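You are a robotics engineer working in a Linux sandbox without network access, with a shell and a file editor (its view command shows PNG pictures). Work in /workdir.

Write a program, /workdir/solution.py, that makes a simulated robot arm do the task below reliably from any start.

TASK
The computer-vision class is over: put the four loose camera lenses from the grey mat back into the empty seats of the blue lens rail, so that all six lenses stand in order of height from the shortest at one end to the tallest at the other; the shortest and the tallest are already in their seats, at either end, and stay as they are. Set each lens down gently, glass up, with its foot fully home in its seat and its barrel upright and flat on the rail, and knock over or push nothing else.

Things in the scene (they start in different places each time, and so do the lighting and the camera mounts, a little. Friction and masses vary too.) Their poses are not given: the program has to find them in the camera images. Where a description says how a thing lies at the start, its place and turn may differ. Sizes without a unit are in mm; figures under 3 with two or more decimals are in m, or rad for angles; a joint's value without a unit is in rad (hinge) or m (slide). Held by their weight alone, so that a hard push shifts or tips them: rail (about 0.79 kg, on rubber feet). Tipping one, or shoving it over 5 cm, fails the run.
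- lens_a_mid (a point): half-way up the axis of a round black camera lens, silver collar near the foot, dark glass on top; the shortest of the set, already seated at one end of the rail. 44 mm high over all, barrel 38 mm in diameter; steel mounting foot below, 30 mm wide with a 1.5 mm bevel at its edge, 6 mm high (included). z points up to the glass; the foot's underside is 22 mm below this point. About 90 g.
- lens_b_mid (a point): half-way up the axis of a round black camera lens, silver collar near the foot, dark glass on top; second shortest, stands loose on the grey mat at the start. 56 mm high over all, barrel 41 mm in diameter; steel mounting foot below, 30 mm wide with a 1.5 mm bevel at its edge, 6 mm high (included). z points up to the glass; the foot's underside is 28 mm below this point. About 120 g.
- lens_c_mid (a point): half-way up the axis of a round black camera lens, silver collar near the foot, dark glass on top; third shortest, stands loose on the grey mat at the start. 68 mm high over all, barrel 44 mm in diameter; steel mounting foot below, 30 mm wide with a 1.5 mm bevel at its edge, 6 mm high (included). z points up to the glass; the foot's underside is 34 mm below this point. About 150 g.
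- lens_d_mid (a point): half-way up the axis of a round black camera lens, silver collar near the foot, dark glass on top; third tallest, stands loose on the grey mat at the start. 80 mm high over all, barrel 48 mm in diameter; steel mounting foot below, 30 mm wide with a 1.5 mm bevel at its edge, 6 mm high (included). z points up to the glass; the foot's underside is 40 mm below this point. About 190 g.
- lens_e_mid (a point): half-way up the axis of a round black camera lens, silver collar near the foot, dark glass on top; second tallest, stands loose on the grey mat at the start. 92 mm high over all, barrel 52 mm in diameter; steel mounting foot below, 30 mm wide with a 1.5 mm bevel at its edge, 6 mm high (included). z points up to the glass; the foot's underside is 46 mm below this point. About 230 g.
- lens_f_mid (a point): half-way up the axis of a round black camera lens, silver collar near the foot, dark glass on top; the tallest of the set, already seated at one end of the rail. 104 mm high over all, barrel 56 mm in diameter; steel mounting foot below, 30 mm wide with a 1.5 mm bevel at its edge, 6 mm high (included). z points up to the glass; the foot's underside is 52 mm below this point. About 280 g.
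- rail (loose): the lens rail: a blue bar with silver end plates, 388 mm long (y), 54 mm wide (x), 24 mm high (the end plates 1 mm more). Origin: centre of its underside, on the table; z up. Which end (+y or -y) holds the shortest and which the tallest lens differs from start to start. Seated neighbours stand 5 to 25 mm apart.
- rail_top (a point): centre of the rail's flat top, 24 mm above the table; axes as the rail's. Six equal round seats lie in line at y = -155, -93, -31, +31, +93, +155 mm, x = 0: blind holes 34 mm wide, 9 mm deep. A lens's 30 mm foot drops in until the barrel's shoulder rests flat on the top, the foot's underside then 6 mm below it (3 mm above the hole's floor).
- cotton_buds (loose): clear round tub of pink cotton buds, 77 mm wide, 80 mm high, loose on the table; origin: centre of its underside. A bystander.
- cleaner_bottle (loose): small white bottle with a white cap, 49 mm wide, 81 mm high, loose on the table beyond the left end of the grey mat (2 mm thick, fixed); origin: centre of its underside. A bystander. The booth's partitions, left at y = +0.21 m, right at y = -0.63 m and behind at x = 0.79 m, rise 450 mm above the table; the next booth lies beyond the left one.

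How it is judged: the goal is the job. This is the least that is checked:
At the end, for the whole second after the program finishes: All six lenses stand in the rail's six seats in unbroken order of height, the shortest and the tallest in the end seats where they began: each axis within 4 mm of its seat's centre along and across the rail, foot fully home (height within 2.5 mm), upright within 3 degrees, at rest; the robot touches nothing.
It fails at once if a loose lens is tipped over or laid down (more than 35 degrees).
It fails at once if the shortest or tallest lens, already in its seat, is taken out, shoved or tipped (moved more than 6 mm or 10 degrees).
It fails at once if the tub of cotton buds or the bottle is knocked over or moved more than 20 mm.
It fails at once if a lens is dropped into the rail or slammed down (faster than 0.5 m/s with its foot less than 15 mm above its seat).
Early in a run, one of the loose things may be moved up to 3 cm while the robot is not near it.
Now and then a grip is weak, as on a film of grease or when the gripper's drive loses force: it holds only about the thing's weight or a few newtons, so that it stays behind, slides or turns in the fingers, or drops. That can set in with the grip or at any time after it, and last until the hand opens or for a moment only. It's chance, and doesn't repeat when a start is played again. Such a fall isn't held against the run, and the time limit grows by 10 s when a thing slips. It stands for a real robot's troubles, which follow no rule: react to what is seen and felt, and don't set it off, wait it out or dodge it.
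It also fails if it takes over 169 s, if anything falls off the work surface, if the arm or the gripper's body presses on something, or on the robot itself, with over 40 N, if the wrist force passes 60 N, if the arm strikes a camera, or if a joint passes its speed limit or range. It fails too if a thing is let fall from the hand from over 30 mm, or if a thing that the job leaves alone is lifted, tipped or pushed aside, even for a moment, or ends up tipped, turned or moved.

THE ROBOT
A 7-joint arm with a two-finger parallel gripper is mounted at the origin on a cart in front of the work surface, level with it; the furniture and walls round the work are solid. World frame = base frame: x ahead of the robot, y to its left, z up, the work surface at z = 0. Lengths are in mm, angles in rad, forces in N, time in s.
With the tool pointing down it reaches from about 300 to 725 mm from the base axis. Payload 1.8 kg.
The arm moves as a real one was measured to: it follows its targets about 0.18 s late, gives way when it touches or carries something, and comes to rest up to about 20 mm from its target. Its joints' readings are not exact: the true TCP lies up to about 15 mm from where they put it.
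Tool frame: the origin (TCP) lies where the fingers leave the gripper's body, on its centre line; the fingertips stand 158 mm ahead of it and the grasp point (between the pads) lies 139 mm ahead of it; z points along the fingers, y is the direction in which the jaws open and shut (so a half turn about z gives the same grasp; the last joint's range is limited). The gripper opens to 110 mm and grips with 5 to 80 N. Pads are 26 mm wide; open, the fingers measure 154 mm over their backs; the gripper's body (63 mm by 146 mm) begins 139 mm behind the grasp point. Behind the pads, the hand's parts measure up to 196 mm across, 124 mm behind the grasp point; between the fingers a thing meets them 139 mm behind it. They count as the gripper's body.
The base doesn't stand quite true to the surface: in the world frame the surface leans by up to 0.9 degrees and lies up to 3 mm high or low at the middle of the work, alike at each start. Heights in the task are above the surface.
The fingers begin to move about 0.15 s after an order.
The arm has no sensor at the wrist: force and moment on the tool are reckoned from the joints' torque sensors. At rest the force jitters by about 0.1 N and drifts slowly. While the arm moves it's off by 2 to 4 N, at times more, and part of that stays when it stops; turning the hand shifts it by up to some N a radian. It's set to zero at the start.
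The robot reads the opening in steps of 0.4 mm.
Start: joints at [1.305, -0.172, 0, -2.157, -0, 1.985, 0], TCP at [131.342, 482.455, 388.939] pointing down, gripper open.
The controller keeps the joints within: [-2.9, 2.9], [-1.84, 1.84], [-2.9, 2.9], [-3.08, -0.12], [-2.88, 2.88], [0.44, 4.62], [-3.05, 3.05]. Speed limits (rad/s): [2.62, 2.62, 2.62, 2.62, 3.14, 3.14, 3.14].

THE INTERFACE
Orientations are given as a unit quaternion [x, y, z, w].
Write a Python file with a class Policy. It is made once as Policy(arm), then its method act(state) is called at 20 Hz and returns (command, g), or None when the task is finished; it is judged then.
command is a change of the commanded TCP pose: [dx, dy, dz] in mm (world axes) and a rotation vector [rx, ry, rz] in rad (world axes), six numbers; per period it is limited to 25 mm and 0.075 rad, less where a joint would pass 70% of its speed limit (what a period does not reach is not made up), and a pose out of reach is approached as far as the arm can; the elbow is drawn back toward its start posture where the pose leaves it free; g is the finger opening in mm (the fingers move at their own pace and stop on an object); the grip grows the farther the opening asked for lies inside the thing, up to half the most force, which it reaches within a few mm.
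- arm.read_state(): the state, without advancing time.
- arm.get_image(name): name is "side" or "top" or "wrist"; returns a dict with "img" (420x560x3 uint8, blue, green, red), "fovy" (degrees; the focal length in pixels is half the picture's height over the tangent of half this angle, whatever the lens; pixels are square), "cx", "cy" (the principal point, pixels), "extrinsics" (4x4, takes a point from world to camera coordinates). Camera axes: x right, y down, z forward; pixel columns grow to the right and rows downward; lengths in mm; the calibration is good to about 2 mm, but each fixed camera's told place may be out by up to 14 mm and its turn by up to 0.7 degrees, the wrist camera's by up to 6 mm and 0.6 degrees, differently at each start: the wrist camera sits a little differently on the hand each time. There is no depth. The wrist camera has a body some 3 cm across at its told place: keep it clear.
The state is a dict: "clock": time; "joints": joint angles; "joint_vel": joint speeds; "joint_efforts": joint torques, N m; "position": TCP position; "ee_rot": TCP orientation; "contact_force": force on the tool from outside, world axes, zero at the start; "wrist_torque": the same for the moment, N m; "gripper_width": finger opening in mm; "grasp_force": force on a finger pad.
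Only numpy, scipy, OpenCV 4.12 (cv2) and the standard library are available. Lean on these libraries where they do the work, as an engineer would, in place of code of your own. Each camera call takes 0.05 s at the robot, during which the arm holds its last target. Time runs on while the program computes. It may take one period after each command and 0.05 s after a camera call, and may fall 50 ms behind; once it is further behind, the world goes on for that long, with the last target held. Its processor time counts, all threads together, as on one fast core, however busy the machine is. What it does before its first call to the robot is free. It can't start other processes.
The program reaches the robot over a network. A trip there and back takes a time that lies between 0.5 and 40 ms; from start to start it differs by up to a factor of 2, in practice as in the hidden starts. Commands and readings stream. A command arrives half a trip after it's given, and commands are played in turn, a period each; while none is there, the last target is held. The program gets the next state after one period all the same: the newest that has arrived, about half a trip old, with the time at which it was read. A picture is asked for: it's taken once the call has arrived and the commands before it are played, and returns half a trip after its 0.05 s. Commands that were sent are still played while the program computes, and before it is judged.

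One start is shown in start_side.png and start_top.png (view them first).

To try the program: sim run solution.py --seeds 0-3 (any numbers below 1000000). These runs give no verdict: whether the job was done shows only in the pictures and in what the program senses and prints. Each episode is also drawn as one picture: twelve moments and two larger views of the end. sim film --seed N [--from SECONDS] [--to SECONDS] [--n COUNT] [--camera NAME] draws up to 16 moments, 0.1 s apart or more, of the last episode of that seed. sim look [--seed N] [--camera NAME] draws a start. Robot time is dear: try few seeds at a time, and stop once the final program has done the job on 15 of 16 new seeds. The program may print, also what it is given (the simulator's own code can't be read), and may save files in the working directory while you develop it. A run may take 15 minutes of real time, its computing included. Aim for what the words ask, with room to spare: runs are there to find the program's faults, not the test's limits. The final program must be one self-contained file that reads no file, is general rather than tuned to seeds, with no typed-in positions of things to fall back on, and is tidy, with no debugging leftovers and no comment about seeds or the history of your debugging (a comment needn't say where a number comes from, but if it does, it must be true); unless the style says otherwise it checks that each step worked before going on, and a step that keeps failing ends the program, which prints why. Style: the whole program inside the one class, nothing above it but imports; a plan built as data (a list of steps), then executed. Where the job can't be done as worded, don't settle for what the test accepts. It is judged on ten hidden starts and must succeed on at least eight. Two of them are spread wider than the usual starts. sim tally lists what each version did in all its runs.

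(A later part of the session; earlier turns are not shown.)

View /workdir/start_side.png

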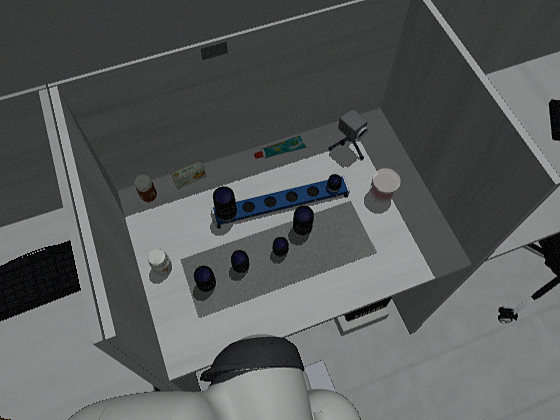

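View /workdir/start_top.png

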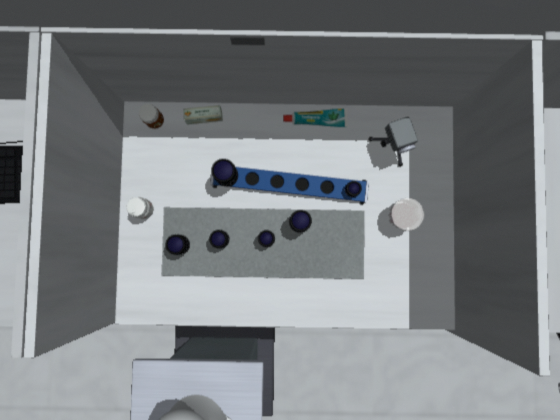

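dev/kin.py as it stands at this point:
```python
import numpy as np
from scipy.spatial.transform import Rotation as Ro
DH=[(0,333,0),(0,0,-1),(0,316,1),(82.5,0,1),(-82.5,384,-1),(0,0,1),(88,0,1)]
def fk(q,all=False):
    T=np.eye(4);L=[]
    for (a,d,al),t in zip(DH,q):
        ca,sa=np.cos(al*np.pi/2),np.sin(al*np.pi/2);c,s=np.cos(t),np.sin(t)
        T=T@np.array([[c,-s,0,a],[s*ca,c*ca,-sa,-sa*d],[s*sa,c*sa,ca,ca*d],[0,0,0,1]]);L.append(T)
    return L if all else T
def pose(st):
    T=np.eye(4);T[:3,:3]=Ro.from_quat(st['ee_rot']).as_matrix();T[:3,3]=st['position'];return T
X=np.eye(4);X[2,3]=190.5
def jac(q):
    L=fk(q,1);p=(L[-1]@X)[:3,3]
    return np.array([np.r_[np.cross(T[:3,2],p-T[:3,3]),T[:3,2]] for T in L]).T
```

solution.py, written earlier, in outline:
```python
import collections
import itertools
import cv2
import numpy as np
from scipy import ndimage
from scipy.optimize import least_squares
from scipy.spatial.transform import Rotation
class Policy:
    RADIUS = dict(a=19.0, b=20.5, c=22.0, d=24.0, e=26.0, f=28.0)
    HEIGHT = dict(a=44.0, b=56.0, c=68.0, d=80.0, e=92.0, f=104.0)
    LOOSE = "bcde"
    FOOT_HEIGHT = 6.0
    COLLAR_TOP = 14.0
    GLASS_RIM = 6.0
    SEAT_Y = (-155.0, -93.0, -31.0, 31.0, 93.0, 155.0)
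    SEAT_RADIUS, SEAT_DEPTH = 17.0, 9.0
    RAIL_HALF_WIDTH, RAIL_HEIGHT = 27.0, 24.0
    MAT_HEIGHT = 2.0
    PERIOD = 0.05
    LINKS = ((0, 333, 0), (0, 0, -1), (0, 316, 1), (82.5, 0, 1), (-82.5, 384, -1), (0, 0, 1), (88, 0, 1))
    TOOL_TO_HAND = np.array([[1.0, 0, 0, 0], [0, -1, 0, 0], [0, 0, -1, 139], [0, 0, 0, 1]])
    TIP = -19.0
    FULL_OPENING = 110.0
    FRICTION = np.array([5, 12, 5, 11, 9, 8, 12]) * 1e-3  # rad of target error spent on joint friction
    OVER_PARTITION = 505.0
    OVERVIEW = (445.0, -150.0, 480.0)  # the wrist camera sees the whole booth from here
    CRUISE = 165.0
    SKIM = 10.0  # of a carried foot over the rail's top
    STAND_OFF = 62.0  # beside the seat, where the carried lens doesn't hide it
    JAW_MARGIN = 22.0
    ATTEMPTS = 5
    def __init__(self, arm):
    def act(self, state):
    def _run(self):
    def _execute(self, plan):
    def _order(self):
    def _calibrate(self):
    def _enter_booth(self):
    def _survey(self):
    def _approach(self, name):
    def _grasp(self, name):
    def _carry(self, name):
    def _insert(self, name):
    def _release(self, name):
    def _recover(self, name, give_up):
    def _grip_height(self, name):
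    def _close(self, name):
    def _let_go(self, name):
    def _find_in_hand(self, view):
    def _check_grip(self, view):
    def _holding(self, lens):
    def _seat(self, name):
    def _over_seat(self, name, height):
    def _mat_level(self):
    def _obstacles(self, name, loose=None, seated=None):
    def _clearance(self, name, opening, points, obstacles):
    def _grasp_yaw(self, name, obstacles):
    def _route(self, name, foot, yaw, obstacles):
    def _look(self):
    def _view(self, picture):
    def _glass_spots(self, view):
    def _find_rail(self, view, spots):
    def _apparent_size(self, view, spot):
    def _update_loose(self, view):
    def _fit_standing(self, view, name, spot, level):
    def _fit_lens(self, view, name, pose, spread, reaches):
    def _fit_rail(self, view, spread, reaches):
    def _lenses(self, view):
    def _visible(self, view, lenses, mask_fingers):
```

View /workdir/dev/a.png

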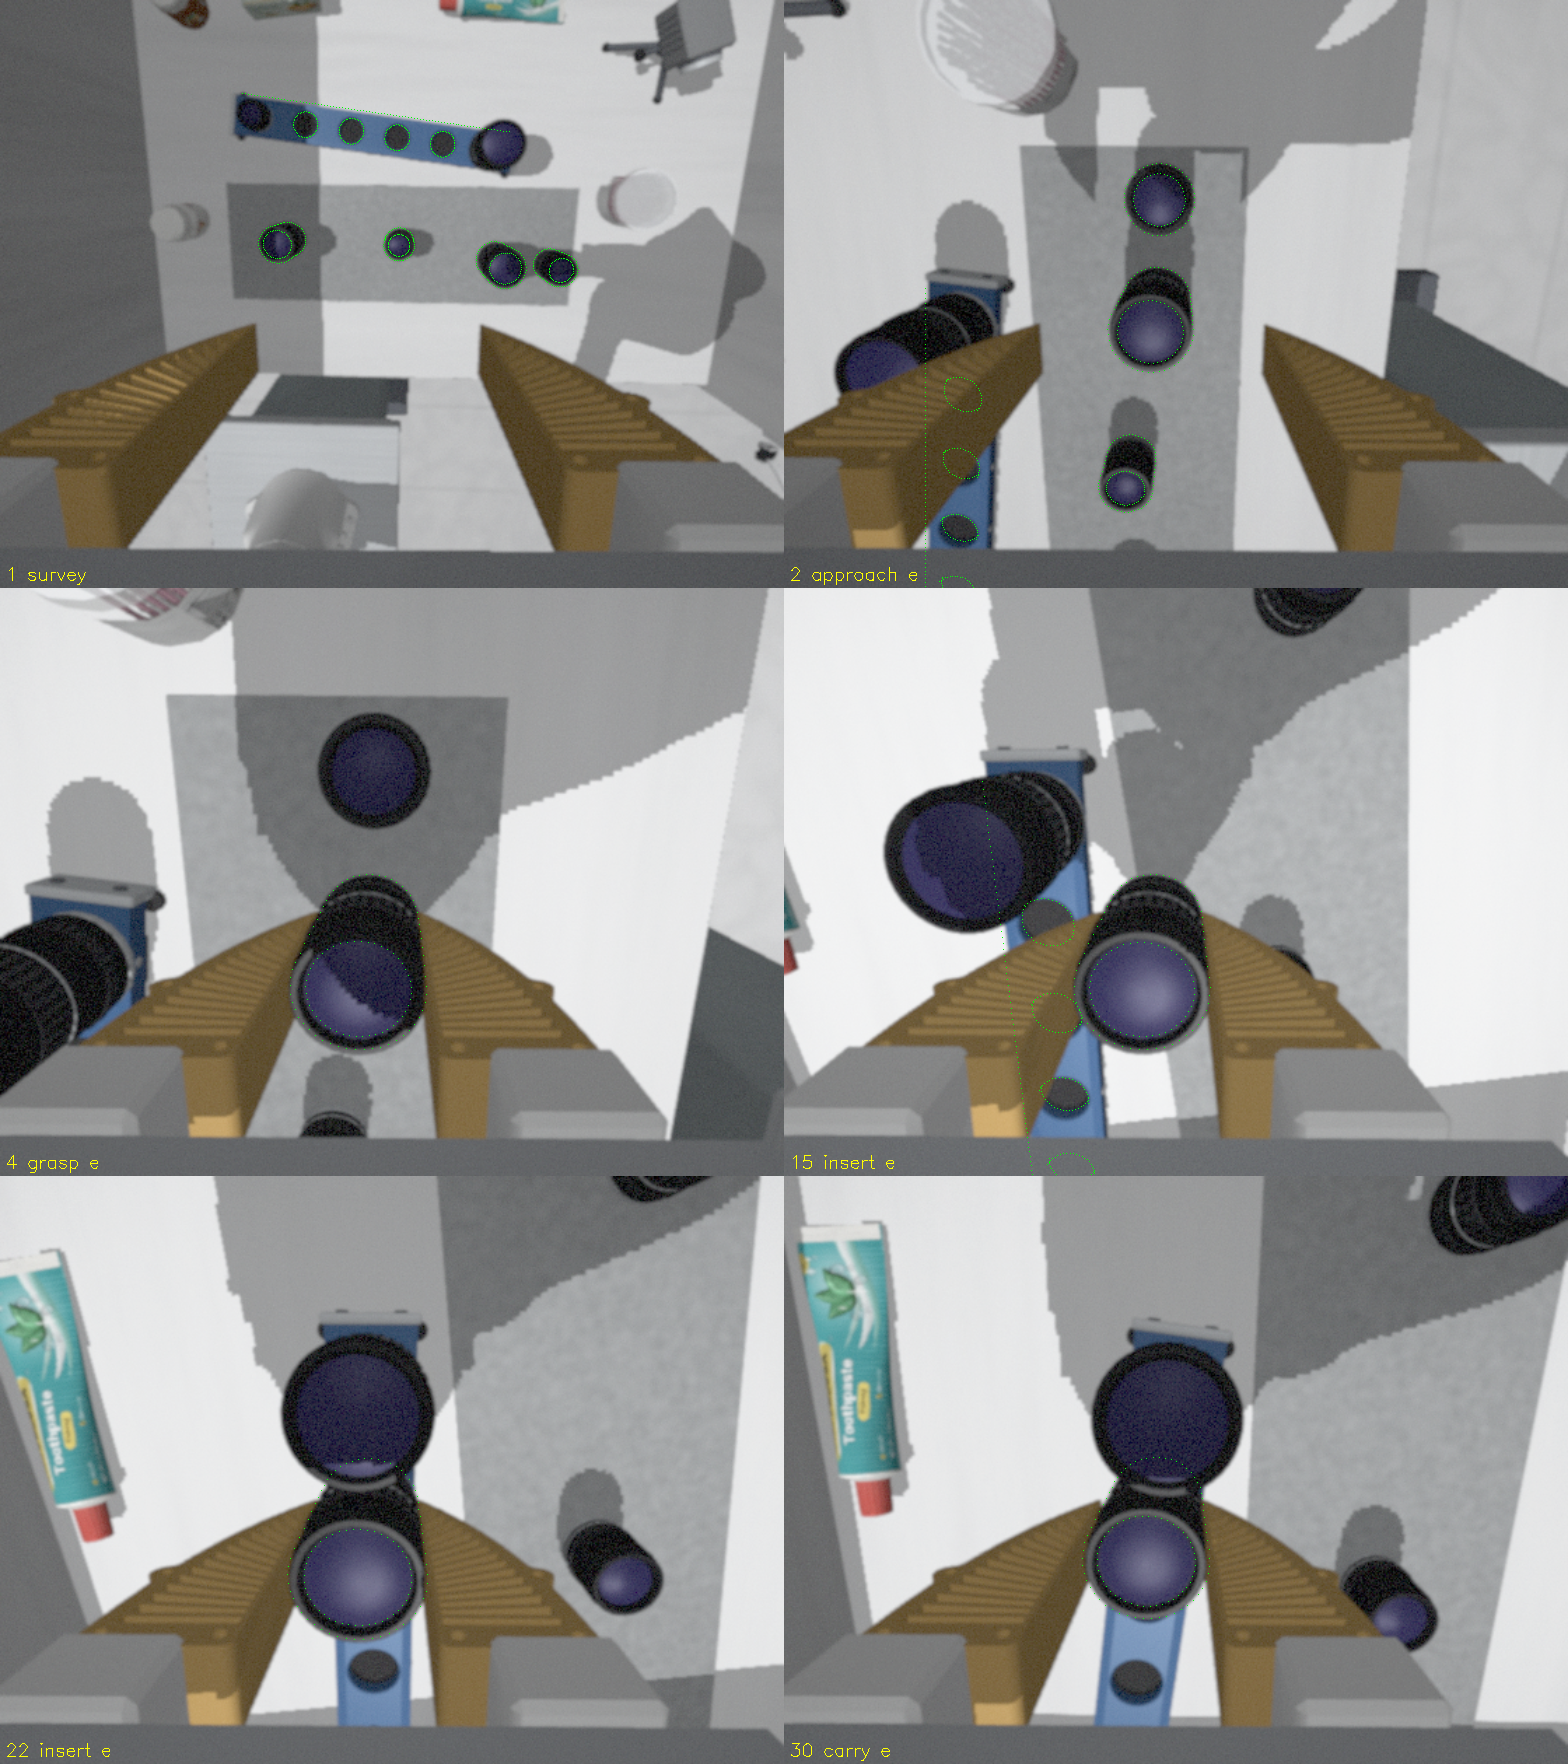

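```bash
cd /workdir; cat > dev/an9.py <<'E'
import sys,pickle,numpy as np,cv2
np.set_printoptions(precision=2,suppress=True,linewidth=220)
L=pickle.load(open('dev/logs/2208538.pk','rb'))
im=L['pics'][22]['p']['img'].astype(float)
print(im[345:351,236:290].mean(0).round().astype(int).T)
im=L['pics'][15]['p']['img'].astype(float)
print(im[165:176,60:85].mean(0).round().astype(int).T)
gm=lambda im:(255*(im/255.)**.55).astype(np.uint8)
A=[(4,256,260),(15,190,250),(24,265,150),(35,265,260),(37,265,250),(15,130,180)]
C=[cv2.resize(gm(L['pics'][k]['p']['img'][v-75:v+85,u-75:u+75]),None,fx=3.6,fy=3.6,interpolation=cv2.INTER_CUBIC) for k,u,v in A]
cv2.imwrite('dev/a.png',np.vstack([np.hstack(C[:3]),np.hstack(C[3:])]))
E
python3 dev/an9.py
cat > dev/an10.py <<'E'
import sys,pickle,numpy as np
sys.path.insert(0,'/workdir');from solution import Policy as P
from kin import *
np.set_printoptions(precision=1,suppress=True,linewidth=220,floatmode='fixed')
L=pickle.load(open('dev/logs/2208538.pk','rb'));p=P(None)
S=L['st'];p.state=S[0][0];p._hold_here();p.sent=p._tool()
qc=np.array([1.305,-.172,0,-2.157,0,1.985,0]);Tc=fk(qc)@X
Q=[];prev=p.goal
for st,g,e,tr,o,tag in S:
    p.state=st;J=p._jacobian();inv=np.linalg.pinv(J)
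    err=inv@p._twist(p._hand(),e);sp=inv@p._twist(prev,g)/.05
    if np.allclose(g,e): sp*=0
    off=tr+.3*err+np.array([5,12,5,11,9,8,12])*1e-3*np.clip(err/.005+sp/.02,-1,1);prev=g
    tg=p._moved(g,J@off)@np.linalg.inv(p.TOOL_TO_HAND);c=p._twist(p.sent,tg);c/=max(1,np.linalg.norm(c[:3])/24,np.linalg.norm(c[3:])/.07)
    p.sent=p._moved(p.sent,c);Tc=p._moved(Tc,c)
    for it in range(3):
        Jc=jac(qc);Jc[:3]/=1000;d=p._twist(fk(qc)@X,Tc);d[:3]/=1000;qc=qc+np.linalg.pinv(Jc)@d
        if it==0:
            n=np.linalg.svd(Jc)[2][-1];n/=n[2];qc=qc+n*np.clip(-.5*qc[2],-.0032,.0032)
    Q.append(qc)
Q=np.array(Q);t=np.array([s[0]['clock'] for s in S]);q=np.array([s[0]['joints'] for s in S]);v=np.array([s[0]['joint_vel'] for s in S])
pickle.dump((t,Q,q,v),open('dev/q2.pk','wb'))
for i in np.nonzero((t>11.2)&(t<14.2))[0]: print('%.2f'%t[i],(Q[i]-q[i])*1e3,v[i]*1e3)
E
python3 dev/an10.py
```

View /workdir/dev/a.png

```text
[[225 225 220 191 151 128 125 122 124 128 134 140 129 102  68  47  34  30  31  29  34  33  33  31  32  32  33  33  32  32  32  31  34  32  32  31  32  31  32  31  31  30  32  32  33  41  50  83 116 138 145 136 128 127]
 [224 224 217 179 124  86  78  78  78  83  90  96  87  69  47  37  31  27  30  30  32  31  31  29  29  30  31  33  32  32  30  30  32  31  30  30  30  28  30  29  31  29  31  29  30  34  38  60  83  96 100  91  83  81]
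 [223 224 214 173 110  61  48  47  49  52  60  66  60  46  34  32  31  28  32  29  32  31  31  28  31  32  31  33  31  32  30  31  32  31  30  31  30  30  31  29  32  29  31  29  31  32  31  44  61  68  70  62  54  52]]
[[235 235 235 236 235 236 236 237 236 237 236 234 222 192 150 106  65  39  23  19  18  16  16  16  14]
 [235 234 234 235 235 235 236 236 236 236 236 234 222 191 149 105  64  38  23  18  18  16  15  13  15]
 [233 234 234 234 234 235 234 235 235 235 234 233 220 190 148 104  63  38  23  18  17  16  14  14  14]]
11.22 [ 284.9  -26.8 -313.8   -2.9   72.2   -1.8  -69.4] [ -0.1  66.9  10.5  -0.7  18.1 141.1   1.9]
11.28 [ 281.9  -25.7 -310.8   -5.1   72.0  -10.2  -71.2] [-46.4  -9.3   0.6  -0.5  -1.7  95.5   0.5]
11.32 [ 282.3  -16.8 -305.7  -10.6   74.8  -12.9  -74.8] [-91.3 -27.0  -0.6  33.4  -1.1 -11.0   1.9]
11.38 [ 286.8   -6.2 -298.2  -16.8   77.5  -11.7  -78.3] [-114.0  -41.4   -0.4   15.3   -0.6    2.4  -16.7]
11.43 [ 292.6    3.9 -290.0  -18.9   79.7   -9.7  -79.3] [-111.2  -31.2   -0.8   -1.5    0.8   -0.7  -49.8]
11.47 [ 298.4    5.8 -282.8  -20.0   78.9   -8.3  -74.7] [-83.2   7.1  -1.8  -1.8   2.6   3.2 -67.8]
11.53 [ 301.2    6.3 -278.2  -16.3   78.5   -7.6  -61.0] [-33.4   7.3  -0.4 -45.7   0.6  -3.3 -72.8]
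11.57 [ 299.8    6.0 -275.2   -5.9   78.2   -7.2  -48.3] [ -0.4  25.9  25.2 -71.8  -0.3  -0.4 -51.4]
11.62 [ 296.8    3.8 -275.6    7.5   76.5   -7.0  -40.8] [ -0.4  40.4  76.4 -72.2   1.1  -0.6   1.2]
11.68 [ 291.6   -3.9 -280.7   16.6   72.3   -6.6  -36.8] [  0.4  49.8 105.0 -42.7   2.9  -0.7   0.7]
11.72 [ 285.9  -13.0 -287.3   19.0   67.5   -6.4  -32.2] [  0.0  47.0 102.1   1.6   0.6  12.9   0.4]
11.78 [ 279.9  -17.5 -292.4   20.2   64.3   -6.4  -29.6] [ 1.6  4.6 74.3  9.2 -0.5 -7.7 -0.0]
11.82 [ 274.7  -17.7 -294.0   19.3   62.8   -6.5  -28.2] [ 1.9  2.8 25.5 56.9 -0.8  1.6 -1.6]
11.88 [ 271.2  -18.7 -291.7    6.0   61.3   -7.0  -27.0] [-14.6  -0.3  -5.6  97.9   0.7   0.6   6.2]
11.93 [ 270.2  -19.6 -287.7  -13.6   59.7   -7.3  -26.7] [-38.3  -3.6 -12.2 111.8  -1.4   0.9  13.6]
11.97 [ 271.2  -19.3 -282.0  -24.3   58.4   -7.4  -26.6] [-55.8  -6.3 -16.9  93.1  -1.2   5.1  -0.4]
12.03 [ 273.8  -18.0 -275.3  -29.9   57.4   -7.3  -25.4] [-65.5 -11.9 -17.7  27.5  -0.2   1.2  -0.3]
12.07 [ 276.9  -16.9 -268.7  -31.3   56.2   -7.3  -24.3] [-62.9   2.5  -3.9 -17.2  -1.7   1.1   0.7]
12.12 [ 278.8  -17.0 -263.3  -30.2   54.5   -7.3  -22.8] [-35.9   5.6  -2.9 -56.6   0.0   3.8  -0.1]
12.18 [ 277.6  -17.0 -259.1  -26.6   53.3   -7.3  -21.4] [  3.0   1.5   4.7 -77.2  -1.2  -2.7   1.1]
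12.22 [ 274.4  -17.1 -257.1  -16.5   51.7   -7.4  -19.9] [ -0.2   1.2  30.9 -81.7   0.5   0.3  -0.0]
12.28 [ 270.2  -16.9 -257.5   -2.6   49.8   -7.5  -18.2] [ -1.1   1.2  57.9 -69.1  -0.6  -0.0   0.4]
12.32 [ 265.2  -16.6 -259.5    8.9   47.9   -7.4  -16.7] [  1.1  -0.0  66.7 -47.1   2.0   2.1   0.4]
12.38 [ 260.1  -16.5 -261.8   13.0   45.9   -7.5  -15.1] [-1.3  1.3 58.5 -1.4 -0.1 -1.0  1.2]
12.43 [ 255.2  -16.2 -263.0   13.4   44.1   -7.6  -13.8] [ 0.3 -1.1 34.4 16.3 -0.7  4.9  7.6]
12.47 [ 251.3  -16.5 -261.7    8.3   42.5   -7.8  -13.2] [ 0.4 -1.5  0.4 48.1 -2.3  0.8 15.5]
12.53 [ 248.3  -17.0 -258.7   -2.2   41.0   -8.1  -13.1] [-11.3  -1.7   0.4  66.4  -1.4  -1.3  19.3]
12.57 [ 246.0  -17.5 -255.2  -14.7   39.4   -8.3  -16.1] [-17.9  -2.9   0.5  64.2  -0.9   1.1  22.7]
12.62 [ 244.5  -17.6 -251.4  -23.8   37.7   -8.3  -18.3] [-27.8  -2.3  -0.1  35.3   0.2   0.8  11.2]
12.68 [ 245.3   -7.1 -244.8  -25.9   40.8    2.4  -15.9] [-30.1   4.2  -0.4  -1.9  -2.0 -15.9  -2.6]
12.79 [ 249.3   -2.6 -236.8  -22.8   41.3    5.5  -14.6] [-12.4   1.2   0.9 -54.1  -0.9  -0.8   1.5]
12.84 [ 248.2    0.0 -231.7  -20.4   41.4    9.4  -12.5] [ -0.2  -1.0   0.6 -59.2  -1.5  -0.7   0.8]
12.89 [ 245.5    1.9 -228.3  -11.6   40.5   12.6  -10.3] [ -0.0   6.3   8.1 -63.2   1.8   0.6  -1.0]
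12.94 [ 241.0    2.1 -227.9    5.9   38.3   14.6   -8.1] [ -0.5  17.7  29.2 -57.5   0.4  -2.6   0.6]
12.99 [ 236.6   -7.5 -229.9   13.2   33.5   13.4   -3.9] [ -1.6  30.3  51.3 -38.3  -0.3   1.2   0.9]
13.04 [ 232.7   -8.8 -230.6   15.2   32.1   18.0   -2.4] [ 1.7 34.7 56.1  4.9 -1.2  7.5 22.1]
13.09 [ 228.5   -9.0 -230.8   16.0   31.6   15.8   -3.0] [  1.5   7.9  39.0   4.9 -15.7  90.2  45.0]
13.14 [ 224.5   -6.7 -228.9   15.2   32.7    4.9   -6.2] [ -0.8   3.7   7.9  45.2 -20.2  90.1  49.2]
13.19 [ 220.9   -5.5 -224.9    4.8   34.9   -5.5  -12.5] [ -4.2   0.2  -0.7  71.4 -17.7  66.4  41.0]
13.24 [ 217.4   -4.3 -221.0   -9.0   36.1  -10.9  -18.2] [  0.2  -0.6  -0.4  76.4 -12.6  11.0  35.1]
13.29 [ 213.9   -3.0 -217.3  -20.7   36.1  -10.4  -21.9] [-0.8  0.0 -0.4 42.7  4.3 -0.7  8.8]
13.34 [ 210.9   -2.1 -214.0  -22.8   35.2  -10.3  -21.4] [ -2.6   4.0   0.0  -3.8  -2.0 -20.0  -2.4]
13.39 [ 207.9   -3.2 -210.8  -22.2   33.8  -10.2  -20.3] [ -1.7  13.8   1.9 -38.8  -2.6   5.6  -2.2]
13.44 [ 205.0   -6.5 -208.0  -13.0   31.8  -10.5  -18.9] [ -1.6  24.2  -0.7 -73.4   0.3   0.4   0.2]
13.49 [ 202.0  -11.4 -205.2    1.7   29.8  -10.6  -17.1] [ -1.9  32.5   0.1 -83.5  -4.6  -0.9  -1.5]
13.54 [ 199.0  -17.2 -202.4   15.1   28.4  -10.6  -15.3] [ -1.2  34.9   0.6 -65.8 -10.0   0.8  -1.2]
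13.59 [ 195.9  -22.9 -199.5   19.3   27.6  -10.6  -13.6] [  0.7  27.6   0.3 -12.6 -11.0  -1.0  -0.5]
13.64 [ 192.7  -25.5 -196.4   20.5   27.4  -10.8  -12.5] [-1.0 -5.4 -0.2 13.4 -5.7  8.2 -0.3]
13.69 [ 189.5  -25.7 -193.3   18.1   27.0  -11.1  -11.8] [ 0.8  0.1 -1.8 75.1 -0.6 -3.6  0.0]
13.74 [ 186.4  -26.7 -190.1    1.7   25.8  -11.7  -11.2] [ -0.3  -4.0  -0.5 110.0   1.1   3.6   2.4]
13.79 [ 183.4  -26.1 -186.8  -18.9   25.1  -12.2  -10.8] [ -2.7 -13.6  -0.9 110.3  -0.9   1.2  -0.5]
13.84 [ 180.4  -23.5 -183.4  -26.8   24.7  -12.4  -10.7] [ -4.2 -21.2   0.7  79.1  -1.5   0.8  -2.4]
13.89 [ 177.5  -19.5 -179.8  -31.1   24.6  -12.6  -10.7] [ -5.0 -24.4   0.7   2.1   0.1   2.0  -0.9]
13.94 [ 174.8  -17.5 -176.3  -31.7   24.1  -12.8  -10.3] [ -7.8   4.3  -0.9 -31.3   2.6  -3.6  -0.0]
13.99 [ 172.2  -17.4 -172.9  -29.3   23.1  -13.0   -9.5] [ -5.2   4.5   0.6 -73.7   1.2  -6.8   0.2]
14.04 [ 169.4  -17.4 -169.5  -22.2   22.0  -13.3   -8.7] [ -1.7   1.3   0.4 -97.3   1.2   1.7   1.1]
14.09 [ 166.3  -17.4 -166.4   -4.3   21.1  -13.6   -7.9] [ -0.6   1.8  -0.4 -99.1  -4.9  -1.0  -1.5]
14.14 [ 163.1  -17.0 -163.1   11.7   21.1  -13.7   -7.1] [ -0.8   1.5  -0.5 -79.6  -6.0  -1.8  -2.2]
14.19 [ 159.9  -16.9 -159.8   17.2   21.4  -13.9   -6.3] [  0.2   1.8   2.8 -38.1  -7.6  -0.8   1.8]
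```

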